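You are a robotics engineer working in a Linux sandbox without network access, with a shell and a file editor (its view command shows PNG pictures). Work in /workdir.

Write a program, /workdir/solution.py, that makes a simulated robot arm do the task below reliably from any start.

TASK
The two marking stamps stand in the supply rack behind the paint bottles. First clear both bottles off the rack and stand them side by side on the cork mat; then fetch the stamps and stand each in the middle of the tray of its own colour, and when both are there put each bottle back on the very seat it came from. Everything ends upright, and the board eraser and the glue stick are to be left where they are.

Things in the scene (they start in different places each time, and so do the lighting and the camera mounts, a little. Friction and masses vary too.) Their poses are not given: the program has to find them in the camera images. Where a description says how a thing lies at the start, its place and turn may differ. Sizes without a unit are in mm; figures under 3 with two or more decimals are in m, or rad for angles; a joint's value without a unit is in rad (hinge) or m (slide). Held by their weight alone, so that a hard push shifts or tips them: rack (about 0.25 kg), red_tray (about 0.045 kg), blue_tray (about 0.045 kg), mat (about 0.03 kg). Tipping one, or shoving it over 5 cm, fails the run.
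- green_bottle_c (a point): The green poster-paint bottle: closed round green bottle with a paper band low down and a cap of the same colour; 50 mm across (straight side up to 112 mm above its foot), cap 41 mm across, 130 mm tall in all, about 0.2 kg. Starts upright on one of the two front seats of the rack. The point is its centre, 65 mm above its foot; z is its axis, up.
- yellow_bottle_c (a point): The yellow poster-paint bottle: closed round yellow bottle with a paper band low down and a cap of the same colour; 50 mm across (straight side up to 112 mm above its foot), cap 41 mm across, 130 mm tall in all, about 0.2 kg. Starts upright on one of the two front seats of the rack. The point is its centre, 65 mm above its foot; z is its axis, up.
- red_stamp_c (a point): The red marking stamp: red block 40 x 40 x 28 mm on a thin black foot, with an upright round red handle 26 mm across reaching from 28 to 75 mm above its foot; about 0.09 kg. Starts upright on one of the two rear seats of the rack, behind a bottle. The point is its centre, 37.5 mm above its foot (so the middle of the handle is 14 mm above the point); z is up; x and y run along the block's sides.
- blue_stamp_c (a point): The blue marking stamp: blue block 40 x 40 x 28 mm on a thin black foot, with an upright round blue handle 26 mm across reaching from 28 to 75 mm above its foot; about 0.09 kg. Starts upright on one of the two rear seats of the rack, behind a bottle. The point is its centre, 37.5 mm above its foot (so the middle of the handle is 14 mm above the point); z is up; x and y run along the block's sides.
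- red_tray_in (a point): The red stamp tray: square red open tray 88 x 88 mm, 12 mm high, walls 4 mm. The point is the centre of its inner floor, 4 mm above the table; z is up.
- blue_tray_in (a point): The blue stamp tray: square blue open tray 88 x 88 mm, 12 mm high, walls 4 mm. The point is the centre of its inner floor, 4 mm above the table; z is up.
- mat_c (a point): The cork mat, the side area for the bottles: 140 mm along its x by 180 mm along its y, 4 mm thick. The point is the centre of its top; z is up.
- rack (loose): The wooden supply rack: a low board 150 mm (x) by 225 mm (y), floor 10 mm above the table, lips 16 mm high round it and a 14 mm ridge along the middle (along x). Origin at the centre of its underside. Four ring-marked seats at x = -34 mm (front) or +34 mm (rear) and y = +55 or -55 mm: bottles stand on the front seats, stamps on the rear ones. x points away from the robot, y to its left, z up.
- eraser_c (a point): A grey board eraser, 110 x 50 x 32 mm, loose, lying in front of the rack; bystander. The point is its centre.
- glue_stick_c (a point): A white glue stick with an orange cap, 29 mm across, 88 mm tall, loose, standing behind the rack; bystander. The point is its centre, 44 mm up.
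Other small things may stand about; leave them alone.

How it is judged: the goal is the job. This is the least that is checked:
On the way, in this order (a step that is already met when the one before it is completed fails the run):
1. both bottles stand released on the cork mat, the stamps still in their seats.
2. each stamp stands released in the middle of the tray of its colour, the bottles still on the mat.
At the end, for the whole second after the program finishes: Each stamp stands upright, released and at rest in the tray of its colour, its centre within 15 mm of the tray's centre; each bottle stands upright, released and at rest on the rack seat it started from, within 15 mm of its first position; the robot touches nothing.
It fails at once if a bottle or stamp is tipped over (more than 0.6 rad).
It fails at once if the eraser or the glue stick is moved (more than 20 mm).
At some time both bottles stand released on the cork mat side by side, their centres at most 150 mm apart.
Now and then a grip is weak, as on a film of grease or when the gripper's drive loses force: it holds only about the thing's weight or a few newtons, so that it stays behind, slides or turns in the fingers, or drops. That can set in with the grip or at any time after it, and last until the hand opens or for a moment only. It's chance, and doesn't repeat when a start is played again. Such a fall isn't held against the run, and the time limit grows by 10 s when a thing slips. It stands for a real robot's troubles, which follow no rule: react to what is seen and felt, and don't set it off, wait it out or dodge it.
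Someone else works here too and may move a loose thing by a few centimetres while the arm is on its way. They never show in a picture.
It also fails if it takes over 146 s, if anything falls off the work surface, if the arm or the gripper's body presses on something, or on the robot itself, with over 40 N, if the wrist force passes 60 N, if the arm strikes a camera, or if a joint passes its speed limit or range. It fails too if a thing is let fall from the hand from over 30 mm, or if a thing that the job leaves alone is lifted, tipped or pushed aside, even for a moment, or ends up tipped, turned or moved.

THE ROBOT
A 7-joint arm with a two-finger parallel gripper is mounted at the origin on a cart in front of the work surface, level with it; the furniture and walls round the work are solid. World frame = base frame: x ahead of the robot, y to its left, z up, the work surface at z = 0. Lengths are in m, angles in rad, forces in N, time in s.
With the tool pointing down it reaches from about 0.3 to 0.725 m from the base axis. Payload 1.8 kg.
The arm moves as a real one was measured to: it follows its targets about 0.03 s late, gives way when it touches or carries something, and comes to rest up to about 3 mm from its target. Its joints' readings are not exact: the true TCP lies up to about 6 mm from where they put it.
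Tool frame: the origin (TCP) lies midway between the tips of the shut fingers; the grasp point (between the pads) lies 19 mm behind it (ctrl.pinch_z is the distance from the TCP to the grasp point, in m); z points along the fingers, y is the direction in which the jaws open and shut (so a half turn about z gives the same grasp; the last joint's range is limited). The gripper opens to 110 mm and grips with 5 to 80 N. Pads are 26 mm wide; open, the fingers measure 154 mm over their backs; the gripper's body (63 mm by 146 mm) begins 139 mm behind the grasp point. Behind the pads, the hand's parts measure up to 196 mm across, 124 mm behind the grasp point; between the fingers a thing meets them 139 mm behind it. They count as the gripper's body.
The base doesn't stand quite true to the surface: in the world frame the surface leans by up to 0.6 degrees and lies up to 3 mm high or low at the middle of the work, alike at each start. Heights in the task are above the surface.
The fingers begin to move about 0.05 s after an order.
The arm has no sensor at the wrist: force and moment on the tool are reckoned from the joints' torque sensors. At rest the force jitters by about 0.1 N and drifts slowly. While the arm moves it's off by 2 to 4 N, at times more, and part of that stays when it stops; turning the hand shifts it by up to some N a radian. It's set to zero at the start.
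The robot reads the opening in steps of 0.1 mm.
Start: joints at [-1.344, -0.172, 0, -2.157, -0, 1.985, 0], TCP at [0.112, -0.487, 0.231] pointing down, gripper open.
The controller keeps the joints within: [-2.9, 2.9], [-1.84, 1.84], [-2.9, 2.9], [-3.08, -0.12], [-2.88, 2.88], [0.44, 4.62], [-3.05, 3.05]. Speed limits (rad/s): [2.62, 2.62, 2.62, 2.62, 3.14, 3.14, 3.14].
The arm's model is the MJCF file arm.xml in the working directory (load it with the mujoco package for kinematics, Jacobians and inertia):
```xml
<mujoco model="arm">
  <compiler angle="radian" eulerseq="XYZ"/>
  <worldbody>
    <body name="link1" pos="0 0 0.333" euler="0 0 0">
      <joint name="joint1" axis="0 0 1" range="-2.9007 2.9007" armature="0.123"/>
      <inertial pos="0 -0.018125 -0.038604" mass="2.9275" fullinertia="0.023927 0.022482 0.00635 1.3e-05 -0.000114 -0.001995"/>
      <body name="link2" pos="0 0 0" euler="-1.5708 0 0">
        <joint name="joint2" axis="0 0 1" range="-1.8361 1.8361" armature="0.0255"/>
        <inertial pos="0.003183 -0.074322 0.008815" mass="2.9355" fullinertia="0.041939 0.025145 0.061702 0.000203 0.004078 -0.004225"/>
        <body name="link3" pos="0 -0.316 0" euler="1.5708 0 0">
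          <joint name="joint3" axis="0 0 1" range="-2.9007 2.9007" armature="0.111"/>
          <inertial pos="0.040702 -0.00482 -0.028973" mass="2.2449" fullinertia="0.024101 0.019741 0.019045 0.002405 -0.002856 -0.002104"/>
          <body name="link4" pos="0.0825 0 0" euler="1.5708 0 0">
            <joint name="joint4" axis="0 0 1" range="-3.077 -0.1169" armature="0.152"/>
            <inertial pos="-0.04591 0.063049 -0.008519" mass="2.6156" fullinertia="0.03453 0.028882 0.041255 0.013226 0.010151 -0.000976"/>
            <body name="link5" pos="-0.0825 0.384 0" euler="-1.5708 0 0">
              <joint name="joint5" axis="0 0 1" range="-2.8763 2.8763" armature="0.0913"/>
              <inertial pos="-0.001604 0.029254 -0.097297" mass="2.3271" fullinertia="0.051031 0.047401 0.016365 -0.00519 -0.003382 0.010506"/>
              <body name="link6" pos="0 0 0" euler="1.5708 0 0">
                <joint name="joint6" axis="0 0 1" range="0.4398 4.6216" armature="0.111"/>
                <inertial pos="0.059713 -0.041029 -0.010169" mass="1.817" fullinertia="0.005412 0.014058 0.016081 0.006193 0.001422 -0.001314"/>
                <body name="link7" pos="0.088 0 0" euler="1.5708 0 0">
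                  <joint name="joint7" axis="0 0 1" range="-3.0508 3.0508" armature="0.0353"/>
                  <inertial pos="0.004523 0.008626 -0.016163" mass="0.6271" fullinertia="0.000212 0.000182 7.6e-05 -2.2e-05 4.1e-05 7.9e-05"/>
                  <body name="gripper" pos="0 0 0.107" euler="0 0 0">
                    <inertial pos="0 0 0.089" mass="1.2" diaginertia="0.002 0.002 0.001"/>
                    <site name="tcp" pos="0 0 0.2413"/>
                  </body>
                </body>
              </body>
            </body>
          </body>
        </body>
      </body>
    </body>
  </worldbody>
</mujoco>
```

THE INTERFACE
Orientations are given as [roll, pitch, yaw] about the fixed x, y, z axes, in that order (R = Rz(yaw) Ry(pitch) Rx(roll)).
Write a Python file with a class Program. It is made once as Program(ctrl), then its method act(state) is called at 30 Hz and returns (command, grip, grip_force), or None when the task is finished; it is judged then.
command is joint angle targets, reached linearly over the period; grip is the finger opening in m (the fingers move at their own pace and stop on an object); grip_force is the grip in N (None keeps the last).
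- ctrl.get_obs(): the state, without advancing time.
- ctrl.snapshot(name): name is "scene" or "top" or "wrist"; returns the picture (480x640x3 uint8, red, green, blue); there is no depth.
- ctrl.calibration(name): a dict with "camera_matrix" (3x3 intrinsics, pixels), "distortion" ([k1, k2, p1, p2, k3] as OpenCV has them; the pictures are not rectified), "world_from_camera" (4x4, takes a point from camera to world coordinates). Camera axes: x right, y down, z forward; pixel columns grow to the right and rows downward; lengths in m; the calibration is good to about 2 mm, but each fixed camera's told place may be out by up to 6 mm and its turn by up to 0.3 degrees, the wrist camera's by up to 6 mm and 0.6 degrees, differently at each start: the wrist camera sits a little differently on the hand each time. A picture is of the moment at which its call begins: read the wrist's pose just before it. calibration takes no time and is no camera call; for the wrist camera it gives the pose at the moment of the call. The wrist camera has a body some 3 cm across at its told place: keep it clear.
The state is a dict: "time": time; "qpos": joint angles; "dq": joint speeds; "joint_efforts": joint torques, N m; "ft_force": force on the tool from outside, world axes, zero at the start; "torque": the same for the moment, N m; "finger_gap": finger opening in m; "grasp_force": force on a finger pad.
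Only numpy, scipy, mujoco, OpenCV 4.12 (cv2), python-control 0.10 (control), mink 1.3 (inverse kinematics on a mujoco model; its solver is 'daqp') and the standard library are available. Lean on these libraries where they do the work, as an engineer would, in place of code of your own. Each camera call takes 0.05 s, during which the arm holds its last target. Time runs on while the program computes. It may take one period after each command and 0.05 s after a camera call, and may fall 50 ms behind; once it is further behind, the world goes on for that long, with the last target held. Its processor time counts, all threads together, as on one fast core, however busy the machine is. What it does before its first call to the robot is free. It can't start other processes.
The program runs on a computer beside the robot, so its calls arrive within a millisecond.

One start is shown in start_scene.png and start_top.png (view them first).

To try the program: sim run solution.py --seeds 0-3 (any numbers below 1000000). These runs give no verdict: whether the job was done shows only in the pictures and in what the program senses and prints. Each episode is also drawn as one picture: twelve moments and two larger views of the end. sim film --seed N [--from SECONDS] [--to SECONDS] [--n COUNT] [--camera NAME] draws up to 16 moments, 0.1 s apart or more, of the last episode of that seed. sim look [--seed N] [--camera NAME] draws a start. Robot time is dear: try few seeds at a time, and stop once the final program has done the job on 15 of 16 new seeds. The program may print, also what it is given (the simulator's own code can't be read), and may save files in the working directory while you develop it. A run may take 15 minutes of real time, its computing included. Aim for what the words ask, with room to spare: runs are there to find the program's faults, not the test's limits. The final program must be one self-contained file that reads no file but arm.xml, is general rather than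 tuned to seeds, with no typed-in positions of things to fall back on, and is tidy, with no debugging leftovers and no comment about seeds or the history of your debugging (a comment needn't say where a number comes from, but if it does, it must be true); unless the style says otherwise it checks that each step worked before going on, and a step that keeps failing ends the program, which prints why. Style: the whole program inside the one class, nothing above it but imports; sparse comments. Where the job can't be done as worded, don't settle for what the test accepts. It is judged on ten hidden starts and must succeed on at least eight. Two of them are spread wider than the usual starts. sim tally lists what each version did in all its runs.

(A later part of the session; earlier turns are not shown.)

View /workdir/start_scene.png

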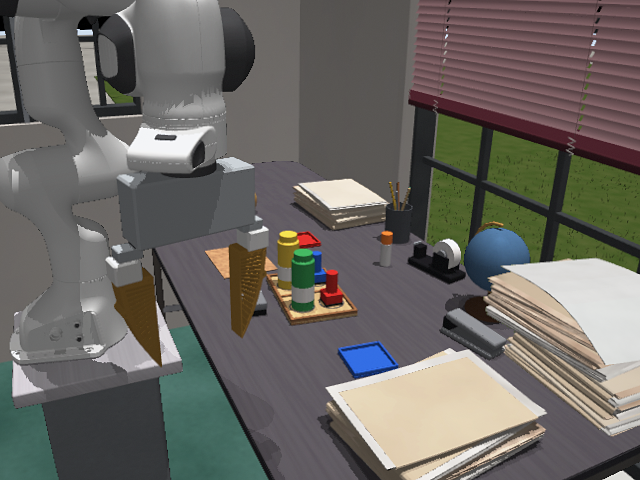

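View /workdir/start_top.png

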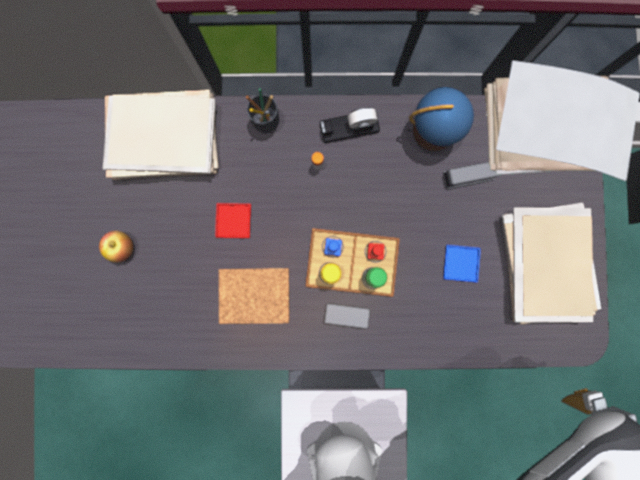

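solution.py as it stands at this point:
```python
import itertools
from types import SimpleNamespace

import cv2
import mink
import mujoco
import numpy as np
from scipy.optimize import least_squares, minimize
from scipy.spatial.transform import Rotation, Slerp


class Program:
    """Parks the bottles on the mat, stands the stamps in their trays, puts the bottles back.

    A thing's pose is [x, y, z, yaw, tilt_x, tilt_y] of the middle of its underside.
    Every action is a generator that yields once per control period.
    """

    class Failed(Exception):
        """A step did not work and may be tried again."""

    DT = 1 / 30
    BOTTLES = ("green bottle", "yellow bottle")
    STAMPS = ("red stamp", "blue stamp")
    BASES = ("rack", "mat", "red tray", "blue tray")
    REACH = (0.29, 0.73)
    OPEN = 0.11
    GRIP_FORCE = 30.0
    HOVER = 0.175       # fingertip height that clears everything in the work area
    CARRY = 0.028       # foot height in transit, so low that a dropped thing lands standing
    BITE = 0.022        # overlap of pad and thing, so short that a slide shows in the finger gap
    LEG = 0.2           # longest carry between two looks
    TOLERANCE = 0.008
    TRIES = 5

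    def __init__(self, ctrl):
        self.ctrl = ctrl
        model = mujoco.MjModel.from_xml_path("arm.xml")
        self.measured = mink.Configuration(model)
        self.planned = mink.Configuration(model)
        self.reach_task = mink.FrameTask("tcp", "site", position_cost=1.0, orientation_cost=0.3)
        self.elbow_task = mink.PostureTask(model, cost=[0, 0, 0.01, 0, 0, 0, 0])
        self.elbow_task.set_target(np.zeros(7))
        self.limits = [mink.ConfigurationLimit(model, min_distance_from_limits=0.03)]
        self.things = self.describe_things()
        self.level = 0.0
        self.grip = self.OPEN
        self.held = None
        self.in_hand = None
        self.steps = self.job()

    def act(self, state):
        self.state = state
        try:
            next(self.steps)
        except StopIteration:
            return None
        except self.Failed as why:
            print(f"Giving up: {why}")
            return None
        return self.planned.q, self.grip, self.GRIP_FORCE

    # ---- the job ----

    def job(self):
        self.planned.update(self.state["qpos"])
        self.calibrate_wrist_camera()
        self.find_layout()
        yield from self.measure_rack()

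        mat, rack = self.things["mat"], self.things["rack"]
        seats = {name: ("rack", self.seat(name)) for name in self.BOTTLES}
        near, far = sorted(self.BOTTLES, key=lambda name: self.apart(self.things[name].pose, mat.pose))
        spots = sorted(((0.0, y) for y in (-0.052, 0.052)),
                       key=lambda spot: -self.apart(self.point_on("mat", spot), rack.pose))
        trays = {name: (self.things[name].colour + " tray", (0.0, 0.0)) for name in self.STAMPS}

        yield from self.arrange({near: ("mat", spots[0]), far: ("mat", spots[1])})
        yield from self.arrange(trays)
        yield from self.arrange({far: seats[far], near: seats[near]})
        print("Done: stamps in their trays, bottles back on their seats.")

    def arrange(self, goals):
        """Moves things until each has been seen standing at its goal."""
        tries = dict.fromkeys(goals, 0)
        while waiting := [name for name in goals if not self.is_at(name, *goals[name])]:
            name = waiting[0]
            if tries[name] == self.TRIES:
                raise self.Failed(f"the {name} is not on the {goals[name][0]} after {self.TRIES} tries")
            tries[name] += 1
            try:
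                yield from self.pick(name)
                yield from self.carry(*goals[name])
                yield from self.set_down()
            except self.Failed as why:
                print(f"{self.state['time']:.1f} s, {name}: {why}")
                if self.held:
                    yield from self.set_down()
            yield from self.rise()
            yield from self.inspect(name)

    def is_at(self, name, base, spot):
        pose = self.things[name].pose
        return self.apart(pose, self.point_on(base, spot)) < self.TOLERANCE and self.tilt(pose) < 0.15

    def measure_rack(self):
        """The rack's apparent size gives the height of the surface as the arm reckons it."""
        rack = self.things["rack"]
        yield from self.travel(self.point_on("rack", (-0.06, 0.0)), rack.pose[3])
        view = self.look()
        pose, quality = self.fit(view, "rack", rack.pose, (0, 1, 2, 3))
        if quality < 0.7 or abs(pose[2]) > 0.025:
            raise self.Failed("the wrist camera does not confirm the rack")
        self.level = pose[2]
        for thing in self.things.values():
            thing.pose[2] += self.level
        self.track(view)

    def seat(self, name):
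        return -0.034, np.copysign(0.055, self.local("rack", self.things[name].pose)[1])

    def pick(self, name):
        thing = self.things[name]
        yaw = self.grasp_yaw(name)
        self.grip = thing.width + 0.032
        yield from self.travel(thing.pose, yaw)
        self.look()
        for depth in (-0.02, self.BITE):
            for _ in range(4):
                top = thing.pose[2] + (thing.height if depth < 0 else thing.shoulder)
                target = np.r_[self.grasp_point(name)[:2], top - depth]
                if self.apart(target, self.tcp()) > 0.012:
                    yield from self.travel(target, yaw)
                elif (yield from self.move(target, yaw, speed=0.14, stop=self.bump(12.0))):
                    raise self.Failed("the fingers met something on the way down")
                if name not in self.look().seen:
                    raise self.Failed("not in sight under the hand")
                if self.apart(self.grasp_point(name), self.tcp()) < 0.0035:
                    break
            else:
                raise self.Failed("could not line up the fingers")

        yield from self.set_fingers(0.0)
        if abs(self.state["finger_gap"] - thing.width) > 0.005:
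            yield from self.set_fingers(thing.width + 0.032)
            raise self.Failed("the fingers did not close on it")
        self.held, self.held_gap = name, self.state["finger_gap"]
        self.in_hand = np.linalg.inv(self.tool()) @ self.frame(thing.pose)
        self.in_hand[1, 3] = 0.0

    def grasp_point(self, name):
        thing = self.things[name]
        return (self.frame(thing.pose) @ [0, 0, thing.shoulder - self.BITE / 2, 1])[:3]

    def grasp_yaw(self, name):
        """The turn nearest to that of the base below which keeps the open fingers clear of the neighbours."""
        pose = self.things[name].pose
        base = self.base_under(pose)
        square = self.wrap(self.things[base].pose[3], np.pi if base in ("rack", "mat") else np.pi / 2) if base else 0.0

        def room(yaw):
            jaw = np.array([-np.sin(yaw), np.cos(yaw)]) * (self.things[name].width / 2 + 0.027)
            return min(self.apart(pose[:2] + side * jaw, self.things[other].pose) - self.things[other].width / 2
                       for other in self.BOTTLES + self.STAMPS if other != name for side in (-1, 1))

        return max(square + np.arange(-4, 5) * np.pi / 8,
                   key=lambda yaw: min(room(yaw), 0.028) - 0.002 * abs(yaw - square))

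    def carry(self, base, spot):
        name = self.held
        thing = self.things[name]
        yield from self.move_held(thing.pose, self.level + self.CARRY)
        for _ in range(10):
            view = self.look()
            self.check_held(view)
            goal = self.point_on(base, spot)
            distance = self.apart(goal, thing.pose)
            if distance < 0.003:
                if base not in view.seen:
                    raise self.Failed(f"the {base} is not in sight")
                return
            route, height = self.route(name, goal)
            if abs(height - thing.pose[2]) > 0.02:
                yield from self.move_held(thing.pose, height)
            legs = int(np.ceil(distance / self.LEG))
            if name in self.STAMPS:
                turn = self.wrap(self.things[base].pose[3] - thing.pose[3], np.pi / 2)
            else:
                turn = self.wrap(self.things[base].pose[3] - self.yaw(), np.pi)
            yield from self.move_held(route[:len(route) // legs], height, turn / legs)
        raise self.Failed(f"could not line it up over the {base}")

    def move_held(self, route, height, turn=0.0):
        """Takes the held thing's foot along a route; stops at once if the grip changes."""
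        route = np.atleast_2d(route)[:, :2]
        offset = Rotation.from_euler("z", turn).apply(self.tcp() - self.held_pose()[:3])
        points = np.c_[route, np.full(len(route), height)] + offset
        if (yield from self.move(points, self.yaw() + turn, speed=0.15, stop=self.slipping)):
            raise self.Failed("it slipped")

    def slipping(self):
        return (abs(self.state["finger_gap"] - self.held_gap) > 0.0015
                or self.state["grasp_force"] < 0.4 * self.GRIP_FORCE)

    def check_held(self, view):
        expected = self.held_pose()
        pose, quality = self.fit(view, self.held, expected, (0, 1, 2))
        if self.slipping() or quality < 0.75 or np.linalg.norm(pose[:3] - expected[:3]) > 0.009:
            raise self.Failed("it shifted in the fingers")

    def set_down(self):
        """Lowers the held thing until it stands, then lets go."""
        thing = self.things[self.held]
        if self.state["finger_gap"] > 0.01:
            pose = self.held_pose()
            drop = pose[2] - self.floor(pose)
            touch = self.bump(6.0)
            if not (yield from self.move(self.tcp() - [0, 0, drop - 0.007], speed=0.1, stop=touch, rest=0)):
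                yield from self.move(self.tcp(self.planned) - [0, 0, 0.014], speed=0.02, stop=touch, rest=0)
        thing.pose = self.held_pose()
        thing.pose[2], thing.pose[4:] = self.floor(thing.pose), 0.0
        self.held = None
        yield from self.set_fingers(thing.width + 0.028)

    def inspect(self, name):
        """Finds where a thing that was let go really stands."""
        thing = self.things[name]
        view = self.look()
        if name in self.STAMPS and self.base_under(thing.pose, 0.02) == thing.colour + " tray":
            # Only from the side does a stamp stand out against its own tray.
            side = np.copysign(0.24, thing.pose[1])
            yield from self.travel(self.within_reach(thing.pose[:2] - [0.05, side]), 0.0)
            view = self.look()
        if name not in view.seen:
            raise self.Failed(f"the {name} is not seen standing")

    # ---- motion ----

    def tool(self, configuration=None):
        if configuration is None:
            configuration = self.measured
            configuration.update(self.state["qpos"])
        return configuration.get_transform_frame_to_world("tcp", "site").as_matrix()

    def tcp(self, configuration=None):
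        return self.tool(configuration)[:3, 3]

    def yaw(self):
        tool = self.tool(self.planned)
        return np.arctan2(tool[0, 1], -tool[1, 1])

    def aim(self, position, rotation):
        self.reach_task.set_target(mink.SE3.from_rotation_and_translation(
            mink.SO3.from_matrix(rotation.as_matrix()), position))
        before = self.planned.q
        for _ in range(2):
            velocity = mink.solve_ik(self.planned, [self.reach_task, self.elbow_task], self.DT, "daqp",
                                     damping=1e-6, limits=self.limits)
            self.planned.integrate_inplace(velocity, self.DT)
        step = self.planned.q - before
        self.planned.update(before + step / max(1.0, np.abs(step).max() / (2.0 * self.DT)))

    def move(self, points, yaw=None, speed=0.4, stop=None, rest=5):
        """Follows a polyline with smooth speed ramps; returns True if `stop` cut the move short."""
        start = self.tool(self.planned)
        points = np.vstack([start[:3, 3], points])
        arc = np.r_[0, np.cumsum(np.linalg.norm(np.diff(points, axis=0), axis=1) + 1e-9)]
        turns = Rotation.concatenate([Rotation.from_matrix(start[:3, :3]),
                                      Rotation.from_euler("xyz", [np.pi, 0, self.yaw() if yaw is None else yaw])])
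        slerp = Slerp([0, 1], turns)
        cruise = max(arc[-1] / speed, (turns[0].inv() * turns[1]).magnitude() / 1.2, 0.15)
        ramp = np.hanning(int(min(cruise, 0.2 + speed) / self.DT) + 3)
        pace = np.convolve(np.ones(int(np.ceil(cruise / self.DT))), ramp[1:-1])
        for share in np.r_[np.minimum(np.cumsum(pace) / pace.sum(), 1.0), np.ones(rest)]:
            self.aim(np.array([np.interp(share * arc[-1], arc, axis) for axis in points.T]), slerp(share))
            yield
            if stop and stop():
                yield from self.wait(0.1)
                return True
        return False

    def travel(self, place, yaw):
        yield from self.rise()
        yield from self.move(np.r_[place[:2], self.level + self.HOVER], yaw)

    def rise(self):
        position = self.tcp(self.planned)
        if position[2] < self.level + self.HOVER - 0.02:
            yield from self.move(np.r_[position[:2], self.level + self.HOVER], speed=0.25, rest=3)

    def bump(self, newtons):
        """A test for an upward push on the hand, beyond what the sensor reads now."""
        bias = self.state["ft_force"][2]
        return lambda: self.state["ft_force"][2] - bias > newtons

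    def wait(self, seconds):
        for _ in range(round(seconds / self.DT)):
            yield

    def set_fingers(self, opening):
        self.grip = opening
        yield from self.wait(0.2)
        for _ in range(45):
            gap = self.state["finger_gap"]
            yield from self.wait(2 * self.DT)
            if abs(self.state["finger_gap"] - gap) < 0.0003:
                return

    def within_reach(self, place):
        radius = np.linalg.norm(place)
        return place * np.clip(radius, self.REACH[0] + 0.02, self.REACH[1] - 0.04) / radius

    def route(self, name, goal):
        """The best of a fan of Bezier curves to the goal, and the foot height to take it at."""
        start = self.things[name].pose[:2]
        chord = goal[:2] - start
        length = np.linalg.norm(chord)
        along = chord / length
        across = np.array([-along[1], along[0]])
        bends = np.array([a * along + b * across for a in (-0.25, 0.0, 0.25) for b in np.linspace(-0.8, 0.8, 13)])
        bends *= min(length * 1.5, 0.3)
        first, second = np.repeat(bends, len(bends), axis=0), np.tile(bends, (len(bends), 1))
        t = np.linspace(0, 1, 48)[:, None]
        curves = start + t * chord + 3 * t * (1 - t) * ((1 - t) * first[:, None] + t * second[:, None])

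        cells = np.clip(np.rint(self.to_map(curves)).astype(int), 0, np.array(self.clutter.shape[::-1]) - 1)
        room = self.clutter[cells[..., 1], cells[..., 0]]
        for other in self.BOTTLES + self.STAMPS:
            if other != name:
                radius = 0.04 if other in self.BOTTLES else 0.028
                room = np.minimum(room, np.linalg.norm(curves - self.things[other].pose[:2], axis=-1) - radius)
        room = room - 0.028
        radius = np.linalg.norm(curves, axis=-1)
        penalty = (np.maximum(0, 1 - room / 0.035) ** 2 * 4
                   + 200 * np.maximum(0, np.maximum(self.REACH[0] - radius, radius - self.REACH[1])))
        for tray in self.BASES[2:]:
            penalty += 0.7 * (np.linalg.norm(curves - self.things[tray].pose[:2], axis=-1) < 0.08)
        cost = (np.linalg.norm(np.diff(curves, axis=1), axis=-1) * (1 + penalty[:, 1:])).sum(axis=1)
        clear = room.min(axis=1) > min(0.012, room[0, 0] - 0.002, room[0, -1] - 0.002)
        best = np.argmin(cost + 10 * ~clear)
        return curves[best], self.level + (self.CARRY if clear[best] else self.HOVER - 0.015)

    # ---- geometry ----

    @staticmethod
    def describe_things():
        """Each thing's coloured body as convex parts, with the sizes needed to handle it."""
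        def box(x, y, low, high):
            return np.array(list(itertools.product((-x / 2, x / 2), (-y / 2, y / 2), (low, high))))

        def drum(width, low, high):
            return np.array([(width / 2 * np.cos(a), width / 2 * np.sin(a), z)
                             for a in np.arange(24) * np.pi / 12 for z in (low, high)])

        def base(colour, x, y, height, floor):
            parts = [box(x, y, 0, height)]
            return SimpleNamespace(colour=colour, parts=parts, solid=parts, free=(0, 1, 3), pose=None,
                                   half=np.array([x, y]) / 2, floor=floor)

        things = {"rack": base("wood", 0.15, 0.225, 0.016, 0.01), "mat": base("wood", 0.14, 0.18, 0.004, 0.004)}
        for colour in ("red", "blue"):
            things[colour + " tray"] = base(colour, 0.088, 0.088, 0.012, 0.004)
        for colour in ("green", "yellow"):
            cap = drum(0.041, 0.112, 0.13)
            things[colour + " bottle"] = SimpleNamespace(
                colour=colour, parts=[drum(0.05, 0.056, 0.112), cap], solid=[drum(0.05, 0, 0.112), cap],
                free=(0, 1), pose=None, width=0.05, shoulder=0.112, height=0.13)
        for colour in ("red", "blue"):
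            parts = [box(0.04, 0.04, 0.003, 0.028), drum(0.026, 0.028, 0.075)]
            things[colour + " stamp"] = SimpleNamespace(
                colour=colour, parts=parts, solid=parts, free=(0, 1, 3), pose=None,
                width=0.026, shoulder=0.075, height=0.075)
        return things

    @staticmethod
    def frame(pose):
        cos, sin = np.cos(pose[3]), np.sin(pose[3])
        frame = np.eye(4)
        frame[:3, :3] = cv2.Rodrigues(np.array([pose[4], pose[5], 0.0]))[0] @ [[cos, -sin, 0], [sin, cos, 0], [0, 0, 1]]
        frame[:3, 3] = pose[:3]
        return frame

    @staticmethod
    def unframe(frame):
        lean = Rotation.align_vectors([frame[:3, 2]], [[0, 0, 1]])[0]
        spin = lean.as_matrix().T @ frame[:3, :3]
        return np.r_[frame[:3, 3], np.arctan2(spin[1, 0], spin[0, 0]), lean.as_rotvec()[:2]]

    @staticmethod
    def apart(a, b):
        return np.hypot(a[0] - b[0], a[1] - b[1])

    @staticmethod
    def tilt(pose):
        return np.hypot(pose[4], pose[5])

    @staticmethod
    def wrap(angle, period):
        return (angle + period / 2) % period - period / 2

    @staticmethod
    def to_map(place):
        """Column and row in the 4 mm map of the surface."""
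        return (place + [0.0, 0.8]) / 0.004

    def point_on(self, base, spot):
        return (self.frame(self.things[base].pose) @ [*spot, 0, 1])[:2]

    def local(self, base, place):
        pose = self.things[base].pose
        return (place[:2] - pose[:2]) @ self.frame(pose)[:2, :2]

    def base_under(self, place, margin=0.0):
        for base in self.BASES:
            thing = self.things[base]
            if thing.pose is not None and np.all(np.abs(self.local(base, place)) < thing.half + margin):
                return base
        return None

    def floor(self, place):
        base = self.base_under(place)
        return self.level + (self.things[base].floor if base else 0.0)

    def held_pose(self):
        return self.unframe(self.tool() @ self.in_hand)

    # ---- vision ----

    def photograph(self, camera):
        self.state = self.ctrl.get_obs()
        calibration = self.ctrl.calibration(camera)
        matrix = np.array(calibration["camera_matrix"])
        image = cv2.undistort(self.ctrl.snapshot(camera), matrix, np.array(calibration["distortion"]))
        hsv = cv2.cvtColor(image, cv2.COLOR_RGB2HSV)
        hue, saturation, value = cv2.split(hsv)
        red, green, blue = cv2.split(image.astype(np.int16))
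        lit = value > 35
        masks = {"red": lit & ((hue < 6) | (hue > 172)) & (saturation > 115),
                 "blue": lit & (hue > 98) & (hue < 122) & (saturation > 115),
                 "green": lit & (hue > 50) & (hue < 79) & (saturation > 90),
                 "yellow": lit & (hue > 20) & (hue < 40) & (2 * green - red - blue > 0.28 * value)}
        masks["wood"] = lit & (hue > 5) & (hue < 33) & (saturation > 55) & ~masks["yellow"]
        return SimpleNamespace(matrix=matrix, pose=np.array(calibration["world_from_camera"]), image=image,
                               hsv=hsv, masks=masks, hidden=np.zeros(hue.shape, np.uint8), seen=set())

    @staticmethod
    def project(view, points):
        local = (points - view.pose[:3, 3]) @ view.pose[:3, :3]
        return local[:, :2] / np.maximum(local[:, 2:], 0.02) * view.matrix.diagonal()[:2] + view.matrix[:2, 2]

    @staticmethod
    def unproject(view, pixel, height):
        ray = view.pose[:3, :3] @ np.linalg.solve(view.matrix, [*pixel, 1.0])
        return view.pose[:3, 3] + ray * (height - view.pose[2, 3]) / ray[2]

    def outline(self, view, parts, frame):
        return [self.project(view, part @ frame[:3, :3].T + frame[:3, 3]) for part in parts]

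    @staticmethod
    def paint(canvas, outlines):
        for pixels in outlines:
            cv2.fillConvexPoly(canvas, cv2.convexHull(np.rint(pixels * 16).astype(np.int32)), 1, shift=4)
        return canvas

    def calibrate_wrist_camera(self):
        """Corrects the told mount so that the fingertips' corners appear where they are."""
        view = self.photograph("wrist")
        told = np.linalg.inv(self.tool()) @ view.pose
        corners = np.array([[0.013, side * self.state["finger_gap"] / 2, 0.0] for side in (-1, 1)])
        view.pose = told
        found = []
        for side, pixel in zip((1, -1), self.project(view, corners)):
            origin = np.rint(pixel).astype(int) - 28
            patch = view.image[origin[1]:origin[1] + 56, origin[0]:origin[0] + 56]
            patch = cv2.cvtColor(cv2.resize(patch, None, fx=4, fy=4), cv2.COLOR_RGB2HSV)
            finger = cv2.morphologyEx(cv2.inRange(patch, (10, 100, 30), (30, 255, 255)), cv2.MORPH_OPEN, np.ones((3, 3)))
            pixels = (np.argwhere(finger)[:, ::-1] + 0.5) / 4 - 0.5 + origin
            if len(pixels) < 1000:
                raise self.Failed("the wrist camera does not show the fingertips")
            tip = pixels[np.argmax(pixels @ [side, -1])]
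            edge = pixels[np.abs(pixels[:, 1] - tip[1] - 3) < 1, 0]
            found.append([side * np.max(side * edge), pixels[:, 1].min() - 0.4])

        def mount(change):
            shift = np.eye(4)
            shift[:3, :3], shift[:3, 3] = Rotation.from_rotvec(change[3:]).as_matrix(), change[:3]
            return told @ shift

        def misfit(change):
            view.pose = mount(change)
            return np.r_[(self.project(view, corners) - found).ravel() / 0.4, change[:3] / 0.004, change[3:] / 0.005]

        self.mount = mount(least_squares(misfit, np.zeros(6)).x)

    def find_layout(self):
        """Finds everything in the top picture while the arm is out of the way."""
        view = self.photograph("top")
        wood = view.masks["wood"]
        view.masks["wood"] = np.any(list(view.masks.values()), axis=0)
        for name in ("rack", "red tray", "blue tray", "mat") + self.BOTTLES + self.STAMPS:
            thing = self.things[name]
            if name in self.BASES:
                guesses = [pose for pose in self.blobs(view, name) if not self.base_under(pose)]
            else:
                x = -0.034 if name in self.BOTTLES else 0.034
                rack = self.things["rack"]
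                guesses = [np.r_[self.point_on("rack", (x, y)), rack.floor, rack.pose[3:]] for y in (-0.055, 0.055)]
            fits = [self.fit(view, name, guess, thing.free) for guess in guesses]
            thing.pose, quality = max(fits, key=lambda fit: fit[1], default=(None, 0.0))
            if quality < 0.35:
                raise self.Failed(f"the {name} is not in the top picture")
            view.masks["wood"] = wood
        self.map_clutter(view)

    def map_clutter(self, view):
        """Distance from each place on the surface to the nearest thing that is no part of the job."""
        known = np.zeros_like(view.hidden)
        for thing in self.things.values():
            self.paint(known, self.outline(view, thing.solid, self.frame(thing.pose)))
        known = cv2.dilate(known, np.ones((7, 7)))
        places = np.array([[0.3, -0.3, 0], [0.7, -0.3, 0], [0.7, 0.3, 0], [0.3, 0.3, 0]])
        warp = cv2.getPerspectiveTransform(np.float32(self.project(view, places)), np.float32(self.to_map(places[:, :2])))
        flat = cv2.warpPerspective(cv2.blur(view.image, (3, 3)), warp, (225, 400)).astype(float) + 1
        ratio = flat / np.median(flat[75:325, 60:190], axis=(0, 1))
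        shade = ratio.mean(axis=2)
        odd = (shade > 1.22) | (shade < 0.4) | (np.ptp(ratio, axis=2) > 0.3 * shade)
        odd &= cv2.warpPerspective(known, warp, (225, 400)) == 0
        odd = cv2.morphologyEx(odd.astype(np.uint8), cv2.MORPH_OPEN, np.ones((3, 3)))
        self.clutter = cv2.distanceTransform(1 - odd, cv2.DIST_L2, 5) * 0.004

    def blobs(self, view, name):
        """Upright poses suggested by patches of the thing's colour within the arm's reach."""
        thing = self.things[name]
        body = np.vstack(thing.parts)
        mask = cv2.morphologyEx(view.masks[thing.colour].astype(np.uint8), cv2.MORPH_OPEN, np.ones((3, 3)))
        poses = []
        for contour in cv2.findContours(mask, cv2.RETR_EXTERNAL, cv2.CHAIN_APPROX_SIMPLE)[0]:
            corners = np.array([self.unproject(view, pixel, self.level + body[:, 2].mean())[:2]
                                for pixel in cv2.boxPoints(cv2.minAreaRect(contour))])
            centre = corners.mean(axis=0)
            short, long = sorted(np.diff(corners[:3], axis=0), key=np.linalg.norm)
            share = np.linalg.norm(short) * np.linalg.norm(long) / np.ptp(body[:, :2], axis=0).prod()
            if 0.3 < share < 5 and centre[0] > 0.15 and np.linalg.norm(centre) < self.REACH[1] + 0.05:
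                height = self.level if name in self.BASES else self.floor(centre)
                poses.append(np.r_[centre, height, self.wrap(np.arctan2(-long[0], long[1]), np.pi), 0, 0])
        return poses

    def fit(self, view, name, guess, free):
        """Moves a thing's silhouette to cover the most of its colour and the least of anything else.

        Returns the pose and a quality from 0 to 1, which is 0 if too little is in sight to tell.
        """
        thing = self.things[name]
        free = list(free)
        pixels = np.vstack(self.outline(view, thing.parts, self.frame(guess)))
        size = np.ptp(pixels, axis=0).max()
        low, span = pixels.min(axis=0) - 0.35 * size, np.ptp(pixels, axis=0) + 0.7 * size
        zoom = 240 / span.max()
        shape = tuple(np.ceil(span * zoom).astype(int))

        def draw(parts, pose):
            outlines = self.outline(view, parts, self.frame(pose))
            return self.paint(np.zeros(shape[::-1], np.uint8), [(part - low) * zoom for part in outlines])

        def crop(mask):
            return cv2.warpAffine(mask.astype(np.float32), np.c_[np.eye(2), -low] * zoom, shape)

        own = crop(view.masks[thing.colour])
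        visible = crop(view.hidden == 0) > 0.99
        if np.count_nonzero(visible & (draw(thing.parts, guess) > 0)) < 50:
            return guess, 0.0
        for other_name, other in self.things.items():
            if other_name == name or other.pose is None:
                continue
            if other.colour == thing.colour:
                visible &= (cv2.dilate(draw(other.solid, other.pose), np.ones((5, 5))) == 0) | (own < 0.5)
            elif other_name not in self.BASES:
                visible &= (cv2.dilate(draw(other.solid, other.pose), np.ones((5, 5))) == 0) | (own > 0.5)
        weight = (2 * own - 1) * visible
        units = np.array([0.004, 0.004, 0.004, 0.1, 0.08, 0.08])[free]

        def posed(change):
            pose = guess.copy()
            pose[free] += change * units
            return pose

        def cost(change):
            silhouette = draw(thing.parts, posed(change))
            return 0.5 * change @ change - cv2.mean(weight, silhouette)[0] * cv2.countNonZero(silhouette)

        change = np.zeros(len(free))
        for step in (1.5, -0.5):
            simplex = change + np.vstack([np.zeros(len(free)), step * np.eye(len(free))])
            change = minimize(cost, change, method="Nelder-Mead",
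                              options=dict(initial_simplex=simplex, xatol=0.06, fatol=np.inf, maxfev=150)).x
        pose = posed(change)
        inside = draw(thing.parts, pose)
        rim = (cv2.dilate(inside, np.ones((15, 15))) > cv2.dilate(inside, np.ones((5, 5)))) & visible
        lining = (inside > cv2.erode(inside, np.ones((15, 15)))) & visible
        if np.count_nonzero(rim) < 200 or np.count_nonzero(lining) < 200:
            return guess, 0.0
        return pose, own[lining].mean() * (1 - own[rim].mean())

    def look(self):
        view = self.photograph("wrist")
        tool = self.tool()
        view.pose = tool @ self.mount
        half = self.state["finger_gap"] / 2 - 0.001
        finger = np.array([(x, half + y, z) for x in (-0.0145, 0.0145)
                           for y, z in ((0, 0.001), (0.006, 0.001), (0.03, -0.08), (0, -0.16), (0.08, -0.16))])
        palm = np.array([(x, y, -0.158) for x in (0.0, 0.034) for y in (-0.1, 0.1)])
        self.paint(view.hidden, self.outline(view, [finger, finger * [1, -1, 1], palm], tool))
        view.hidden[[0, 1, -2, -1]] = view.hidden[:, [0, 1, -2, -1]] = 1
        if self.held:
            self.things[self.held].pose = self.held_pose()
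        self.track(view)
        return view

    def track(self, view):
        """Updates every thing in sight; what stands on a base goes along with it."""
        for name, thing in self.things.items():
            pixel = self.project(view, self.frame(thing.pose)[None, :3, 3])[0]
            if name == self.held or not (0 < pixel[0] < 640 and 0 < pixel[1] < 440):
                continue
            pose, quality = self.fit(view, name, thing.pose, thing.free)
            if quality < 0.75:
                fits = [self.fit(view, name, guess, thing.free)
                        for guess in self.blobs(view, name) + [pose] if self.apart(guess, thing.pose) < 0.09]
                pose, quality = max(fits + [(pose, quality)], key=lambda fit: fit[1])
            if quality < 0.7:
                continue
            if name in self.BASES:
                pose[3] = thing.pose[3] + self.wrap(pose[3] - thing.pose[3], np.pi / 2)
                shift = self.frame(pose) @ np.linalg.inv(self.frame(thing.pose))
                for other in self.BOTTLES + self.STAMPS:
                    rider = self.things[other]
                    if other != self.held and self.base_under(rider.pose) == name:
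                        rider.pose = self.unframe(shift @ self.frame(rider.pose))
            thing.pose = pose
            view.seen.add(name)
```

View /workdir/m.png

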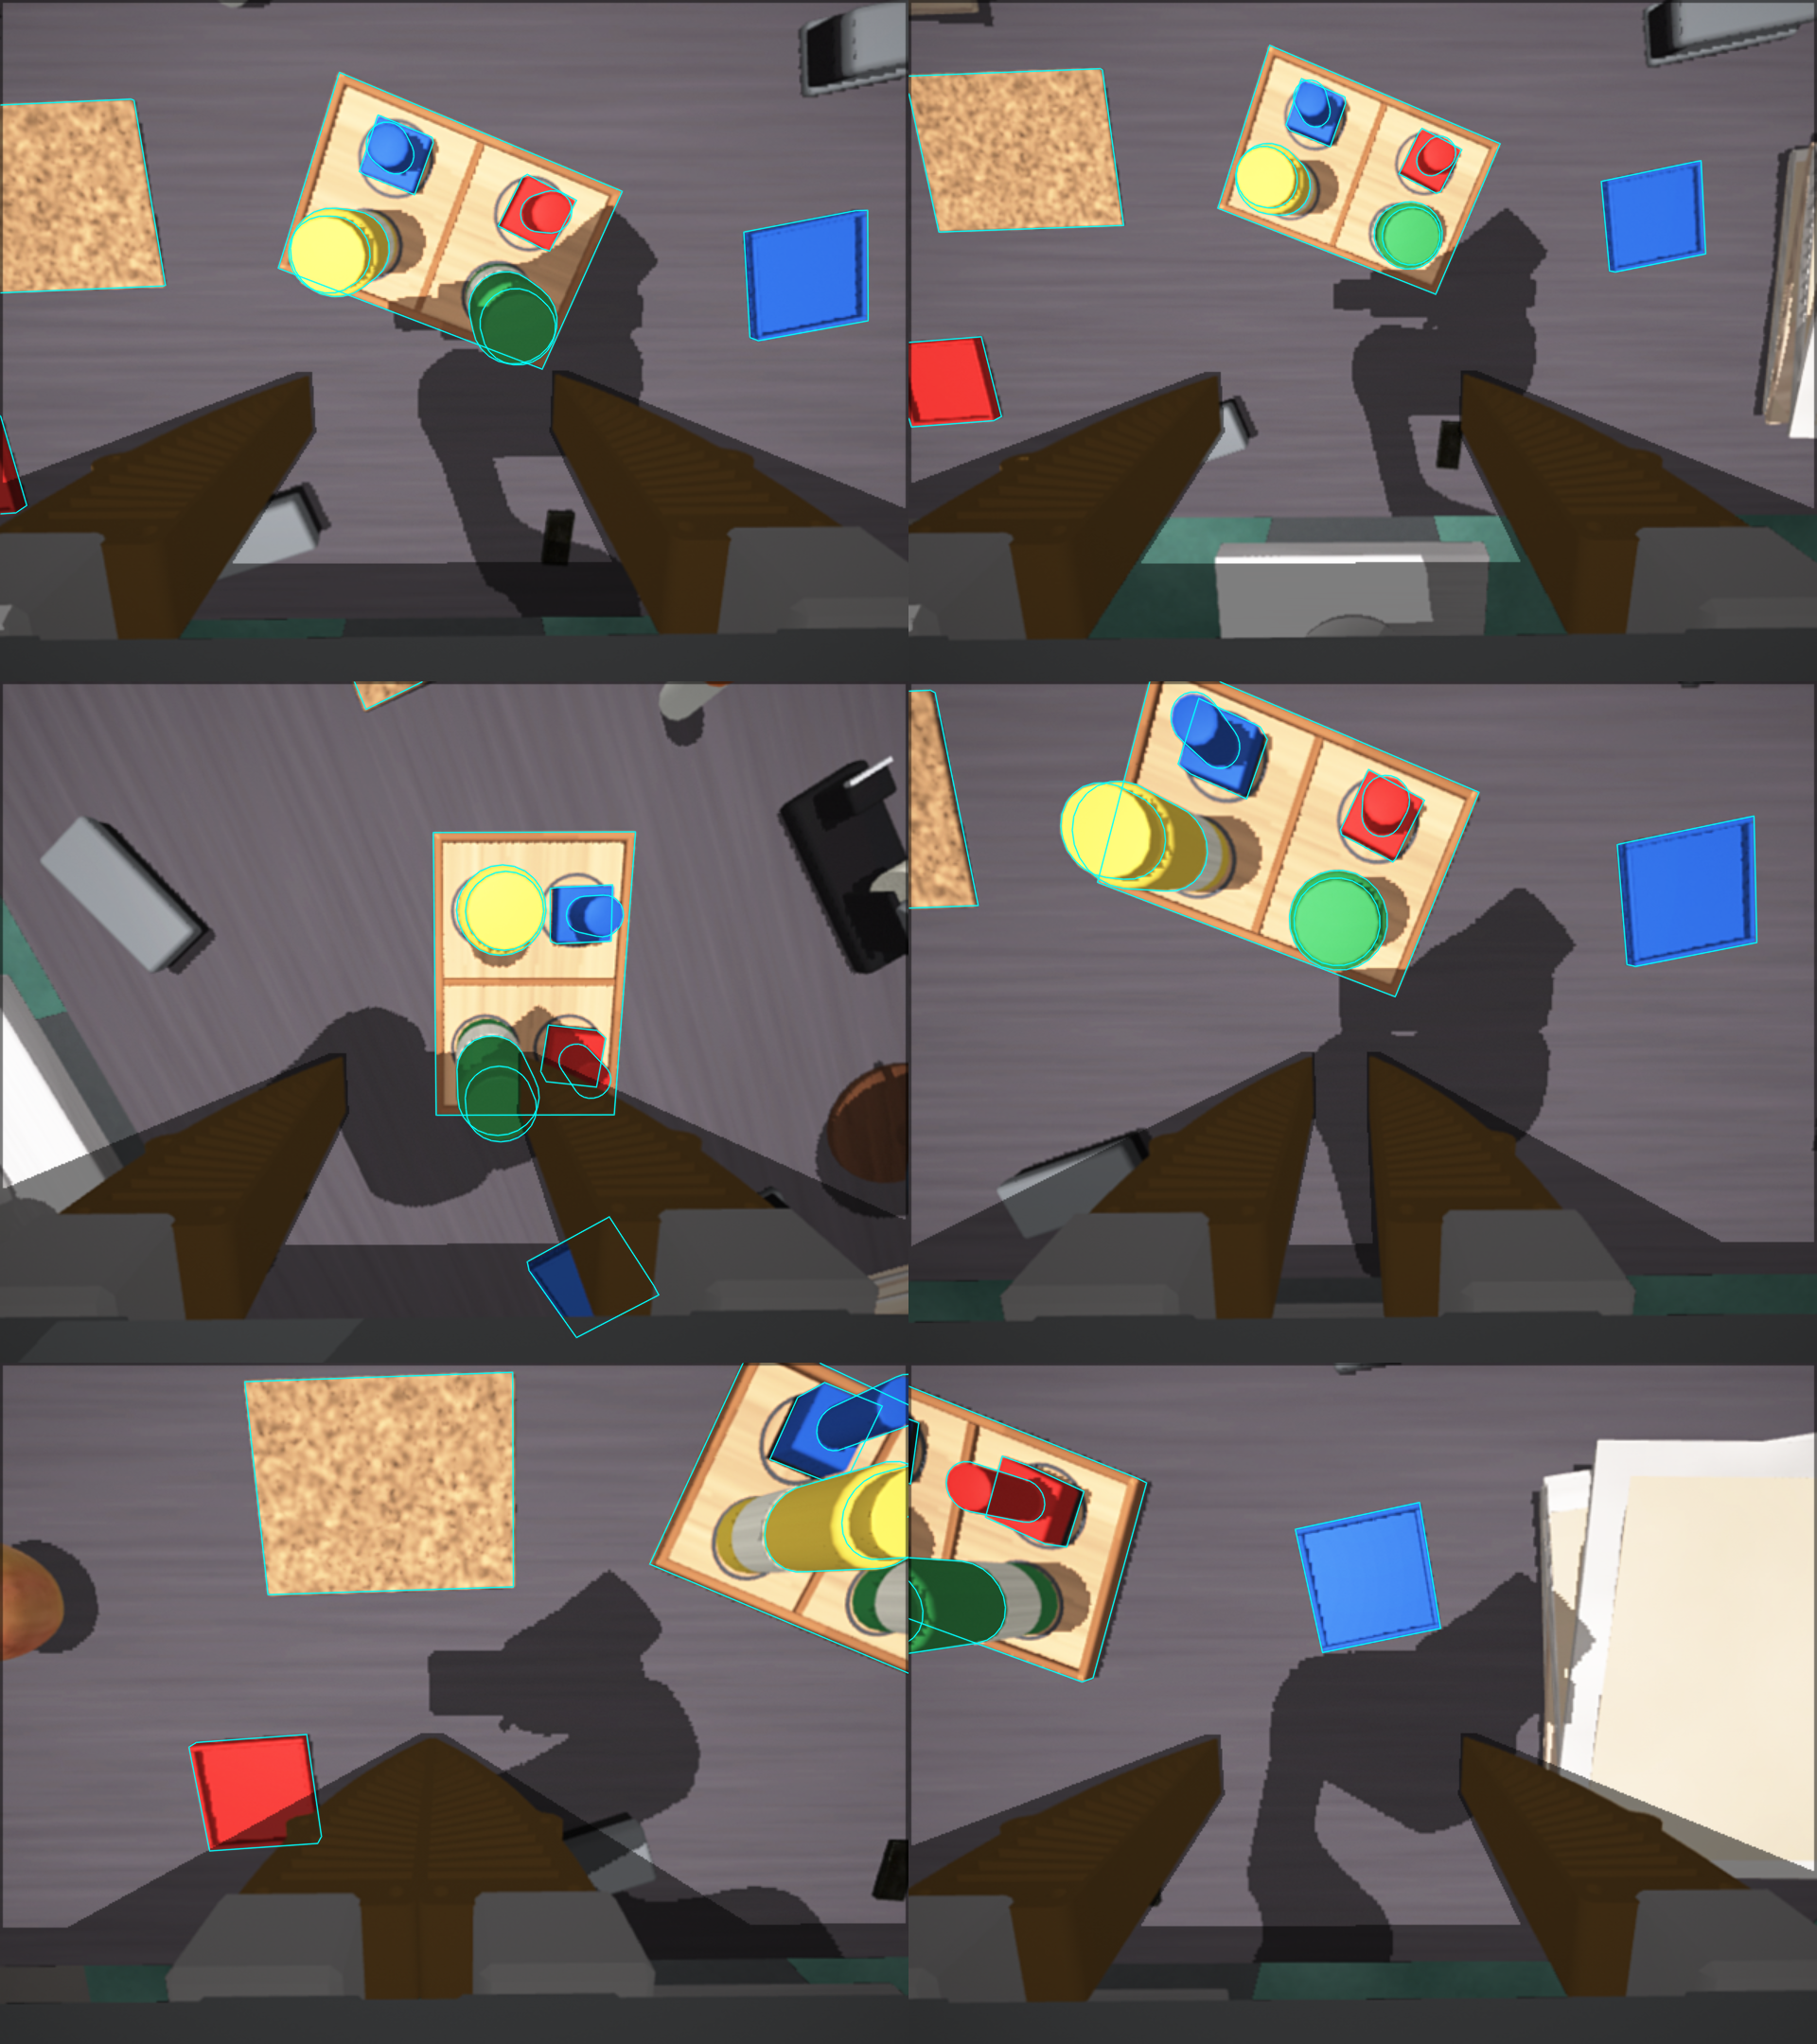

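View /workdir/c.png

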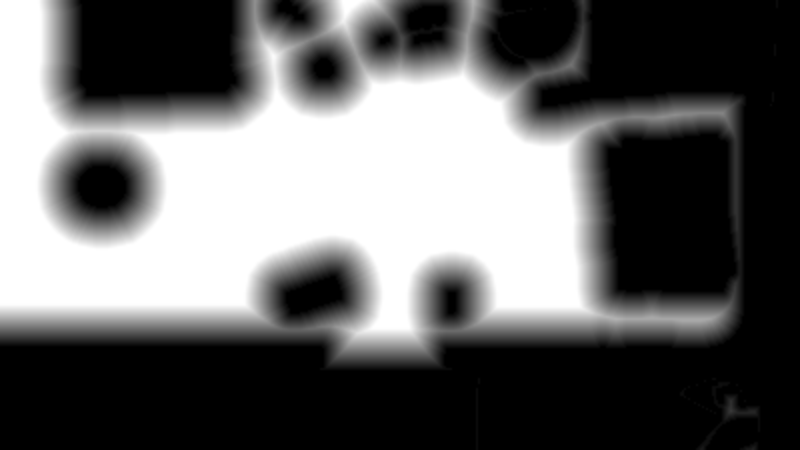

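```bash
cd /workdir; python - <<'E'
s=open('solution.py').read()
s=s.replace("for x in (0.0, 0.034)","for x in (0.0, 0.025)")
s=s.replace('''        rim = (cv2.dilate(inside, np.ones((15, 15))) > cv2.dilate(inside, np.ones((5, 5)))) & visible
        lining = (inside > cv2.erode(inside, np.ones((15, 15)))) & visible
        if np.count_nonzero(rim) < 200 or np.count_nonzero(lining) < 200:
            return guess, 0.0
        return pose, own[lining].mean() * (1 - own[rim].mean())
''','''        near, far = np.ones((5, 5)), np.ones((21, 21))
        rim = cv2.dilate(inside, far) > cv2.dilate(inside, near)
        lining = cv2.erode(inside, near) > cv2.erode(inside, far)
        if not lining.any() or min(visible[rim].mean(), visible[lining].mean()) < 0.15:
            return guess, 0.0
        return pose, own[lining & visible].mean() * (1 - own[rim & visible].mean())
''')
s=s.replace('''            if name in self.BASES:
                guesses = [pose for pose in self.blobs(view, name) if not self.base_under(pose)]
            else:
                x = -0.034 if name in self.BOTTLES else 0.034
                rack = self.things["rack"]
                guesses = [np.r_[self.point_on("rack", (x, y)), rack.floor, rack.pose[3:]] for y in (-0.055, 0.055)]
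''','''            if name in self.BASES:
                guesses = [pose for pose in self.blobs(view, name) if not self.base_under(pose)]
            else:
                x = -0.034 if name in self.BOTTLES else 0.034
                rack = self.things["rack"]
                seats = [np.r_[self.point_on("rack", (x, y)), rack.floor, rack.pose[3:]] for y in (-0.055, 0.055)]
                taken = [self.things[other].pose for other in self.BOTTLES + self.STAMPS]
                guesses = [seat for seat in seats if all(pose is None or self.apart(pose, seat) > 0.03 for pose in taken)]
''')
s=s.replace("if quality < 0.35:","if quality < 0.25:")
open('solution.py','w').write(s)
E
cat > dev/wrap.txt <<'E'

import pickle, time, os
np.set_printoptions(precision=4,suppress=True,linewidth=200)
Base=Program
class Program(Base):
    def __init__(s,c):
        s.T=[];s.V=[];s.E=[];s.fl=[]; s.raw=[]
        super().__init__(c)
    def note(s,*a): s.E.append(f"{s.state['time']:.2f} "+' '.join(str(x) for x in a))
    def photograph(s,cam):
        v=super().photograph(cam); s.last=v
        if cam=='top': s.topv=(v.image,v.matrix,v.pose.copy())
        return v
    def fit(s,v,n,g,f):
        r=super().fit(v,n,g,f); s.fl.append((n,g.copy(),r[0].copy(),r[1],tuple(f)))
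        if n==s.held: s.note('  held',n,(r[0]-g)*1000,round(r[1],2))
        return r
    def look(s):
        s.fl=[]
        v=super().look()
        s.V.append(dict(t=s.state['time'],jpg=cv2.imencode('.png',v.image)[1],pose=v.pose,K=v.matrix,hidden=np.packbits(v.hidden),held=s.held,things={k:t.pose.copy() for k,t in s.things.items()},seen=set(v.seen),fits=s.fl,tool=s.tool(),gap=s.state['finger_gap']))
        s.note('look',len(s.V)-1,s.tcp(),'; '.join(f"{n} {np.hypot(*(r-g)[:2])*1000:.1f} q{q:.2f}" for n,g,r,q,f in s.fl))
        return v
    def pick(s,n):
        s.note('PICK',n,s.things[n].pose,'level',s.level); yield from super().pick(n); s.note('gap',s.state['finger_gap'],s.state['grasp_force'],s.in_hand[:3,3])
    def set_down(s,*a):
        s.note('SETDOWN',s.held_pose(),s.state['finger_gap'],s.state['grasp_force']); yield from super().set_down(*a); s.note('released',s.tcp(),s.tcp(s.planned))
    def inspect(s,n):
        yield from super().inspect(n); p=s.things[n].pose; b=s.base_under(p); s.note('INSPECT',n,p,b,b and s.local(b,p)*1000)
    def act(s,st):
        try: r=super().act(st)
        except Exception:
            import traceback; print(traceback.format_exc()); r=None
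        s.T.append(np.r_[st['time'],s.tcp(),s.tcp(s.planned),st['ft_force'],st['finger_gap'],st['grasp_force'],s.held is not None])
        if r is None:
            tag=f"{s.V[0]['things']['rack'][0]:.4f}" if s.V else 'x'
            fin={n:(s.base_under(s.things[n].pose),) for n in s.BOTTLES+s.STAMPS if s.things[n].pose is not None}
            print('log',tag,'level',round(s.level,4),[(n[0]+n.split()[1][0],b[0],b[0] and np.round(s.local(b[0],s.things[n].pose)*1000,1).tolist()) for n,b in fin.items()])
            pickle.dump(dict(T=np.array(s.T),V=s.V,E=s.E,top=s.topv,clutter=getattr(s,'clutter',None),mount=s.mount),open(f'dev/log_{tag}.pkl','wb')); open(f'dev/log_{tag}.txt','w').write('\n'.join(s.E))
        return r
E
cat > dev/run.sh <<'E'
cd /workdir; cat solution.py dev/wrap.txt $2 > dev/logged.py; sim run dev/logged.py --seeds $1
E
bash dev/run.sh 0; cat dev/log_*.txt
```

```text
seed 0: ran (29.19 s, 0.29 s of it while the program computed)
  peaks (forces smoothed over 0.04 s; joint_speed as a share of its limit): {'wrist_N': 22.5, 'joint_speed': 0.44}
  printed:
    26.1 s, red stamp: it slipped
    Giving up: the red stamp is not seen standing
    log 0.5730 level -0.0008 [('gb', 'mat', [0.1, -48.3]), ('yb', 'mat', [-0.1, 54.1]), ('rs', None, None), ('bs', 'rack', [35.3, 52.5])]
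seed 0 drawn, picture: /workdir/pics/film_2_0.png
1 run
2.58 look 0 [0.5161 0.016  0.1738] rack 1.3 q0.99; mat 3.8 q1.00; blue tray 2.8 q1.00; green bottle 0.6 q0.97; yellow bottle 1.1 q0.95; red stamp 0.3 q0.98; blue stamp 0.7 q0.93
2.58 PICK yellow bottle [ 0.5615  0.0584  0.0092 -0.374   0.      0.    ] level -0.0007659295457942561
3.20 look 1 [0.5636 0.0593 0.1696] rack 1.1 q0.99; mat 0.9 q1.00; blue tray 0.8 q1.00; green bottle 0.5 q1.00; yellow bottle 0.8 q0.98; red stamp 0.7 q0.99; blue stamp 0.6 q0.96
3.72 look 2 [0.5618 0.0592 0.1578] rack 0.5 q0.99; mat 0.2 q1.00; green bottle 0.5 q1.00; yellow bottle 0.3 q0.98; red stamp 0.6 q0.99; blue stamp 0.6 q0.96
4.70 look 3 [0.5605 0.059  0.0987] rack 0.2 q0.99; mat 1.0 q1.00; green bottle 0.7 q1.00; yellow bottle 0.5 q0.99; red stamp 0.7 q0.98; blue stamp 0.6 q0.99
5.07 gap 0.047215999999999994 29.999505257292185 [0.     0.     0.0894]
5.53 look 4 [0.5586 0.0588 0.1171] rack 0.2 q0.99; mat 0.0 q1.00; green bottle 0.2 q1.00; red stamp 0.5 q0.98; blue stamp 0.3 q0.98
5.53   held yellow bottle [ 0.0762 -0.2713  0.0275  0.      0.      0.    ] 0.98
7.58 look 5 [0.5667 0.2692 0.1144] rack 1.7 q0.99; mat 2.5 q1.00; red tray 0.0 q0.00; red tray 0.0 q0.00; blue stamp 0.7 q0.97
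7.58   held yellow bottle [ 0.0108 -0.1854 -0.397   0.      0.      0.    ] 0.98
8.82 look 6 [0.593  0.369  0.1146] mat 1.5 q1.00; red tray 5.2 q1.00
8.82   held yellow bottle [-0.0644 -0.2153 -0.8005  0.      0.      0.    ] 0.98
8.82 SETDOWN [ 0.5931  0.3692  0.0252  0.0265  0.0008 -0.0002] 0.047215999999999994 29.9987561639864
10.07 released [0.5923 0.3686 0.0948] [0.593  0.369  0.0952]
10.81 look 7 [0.5917 0.3683 0.1726] mat 0.1 q1.00; red tray 1.3 q1.00; yellow bottle 0.1 q0.99; blue stamp 0.9 q1.00
10.81 INSPECT yellow bottle [0.5923 0.3686 0.0032 0.0177 0.     0.    ] mat [ 0.0429 52.3948]
10.81 PICK green bottle [ 0.5189 -0.0469  0.0092 -0.3738  0.      0.    ] level -0.0007659295457942561
12.69 look 8 [ 0.5187 -0.0464  0.1737] rack 1.4 q0.97; blue tray 1.1 q1.00; green bottle 0.2 q0.98; red stamp 0.5 q0.98; blue stamp 1.8 q0.93
13.21 look 9 [ 0.5204 -0.0464  0.1572] rack 0.2 q0.98; blue tray 0.3 q1.00; green bottle 0.1 q0.98; red stamp 0.1 q0.99; blue stamp 0.3 q0.93
14.19 look 10 [ 0.5194 -0.0464  0.0986] rack 0.4 q0.98; blue tray 0.4 q1.00; green bottle 0.2 q0.99; red stamp 0.3 q1.00; blue stamp 0.7 q0.96
14.51 gap 0.047215999999999994 29.99227660620818 [0.     0.     0.0894]
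14.97 look 11 [ 0.5178 -0.0462  0.1168] rack 1.4 q0.99; blue tray 0.7 q1.00; red stamp 1.3 q0.99; blue stamp 1.1 q0.95
14.97   held green bottle [-0.4463  0.099  -1.4991  0.      0.      0.    ] 0.99
16.62 look 12 [0.5399 0.108  0.1143] rack 1.3 q0.98; mat 2.8 q1.00; yellow bottle 0.0 q0.00; yellow bottle 0.0 q0.00; red stamp 0.9 q0.99; blue stamp 0.9 q0.99
16.62   held green bottle [-0.0868 -0.1442 -0.6588  0.      0.      0.    ] 0.98
18.31 look 13 [0.5969 0.2664 0.1142] rack 2.1 q0.98; mat 2.4 q1.00; yellow bottle 2.7 q1.00; blue stamp 1.7 q0.98
18.31   held green bottle [-0.3108 -0.0799 -1.7371  0.      0.      0.    ] 0.98
18.31 SETDOWN [ 0.5969  0.2665  0.0248  0.0319  0.0005 -0.0001] 0.047215999999999994 29.993726196116768
19.56 released [0.596  0.2661 0.0949] [0.5969 0.2664 0.0951]
20.29 look 14 [0.5954 0.2659 0.1727] rack 0.5 q0.98; mat 0.2 q1.00; red tray 3.3 q1.00; green bottle 0.2 q0.98; yellow bottle 1.3 q1.00; red stamp 0.5 q1.00; blue stamp 1.4 q0.96
20.29 INSPECT green bottle [0.5958 0.2662 0.0032 0.0423 0.     0.    ] mat [  0.1662 -50.0775]
20.29 PICK red stamp [ 0.5824 -0.0733  0.0092 -0.4417  0.      0.    ] level -0.0007659295457942561
21.98 look 15 [ 0.581  -0.0728  0.1738] rack 1.6 q0.95; mat 3.2 q1.00; blue tray 0.6 q1.00; green bottle 0.0 q0.00; green bottle 0.0 q0.00; red stamp 1.1 q0.97; blue stamp 1.3 q0.93
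23.06 look 16 [ 0.5839 -0.0723  0.1038] rack 0.9 q0.87; blue tray 0.8 q1.00; red stamp 0.9 q0.99; blue stamp 1.0 q0.95
23.91 look 17 [ 0.5839 -0.0722  0.0622] rack 1.1 q0.84; blue tray 0.8 q1.00; red stamp 0.8 q0.99; blue stamp 0.4 q0.96
24.23 gap 0.022983999999999997 30.000403459825975 [-0.0003  0.      0.0526]
24.69 look 18 [ 0.5819 -0.0719  0.0807] rack 0.5 q0.89; blue tray 0.4 q1.00; blue stamp 0.6 q0.96
24.69   held red stamp [-1.3147  0.8391 -4.2179  0.      0.      0.    ] 1.0
26.07 SETDOWN [ 0.5029  0.0672  0.0265 -0.3006 -0.0003  0.0044] 0.02132 30.00023777776545
26.84 released [0.5037 0.0656 0.0641] [0.5042 0.0657 0.0649]
27.84 look 19 [0.5034 0.0656 0.1739] rack 1.9 q0.98; mat 1.8 q1.00; red tray 0.0 q0.00; red tray 0.0 q0.00; red tray 0.0 q0.00; blue tray 0.5 q1.00; green bottle 1.8 q1.00; yellow bottle 0.0 q0.00; yellow bottle 0.0 q0.00; red stamp 0.0 q0.00; red stamp 2.4 q0.65; red stamp 0.0 q0.00; blue stamp 0.1 q0.96
```

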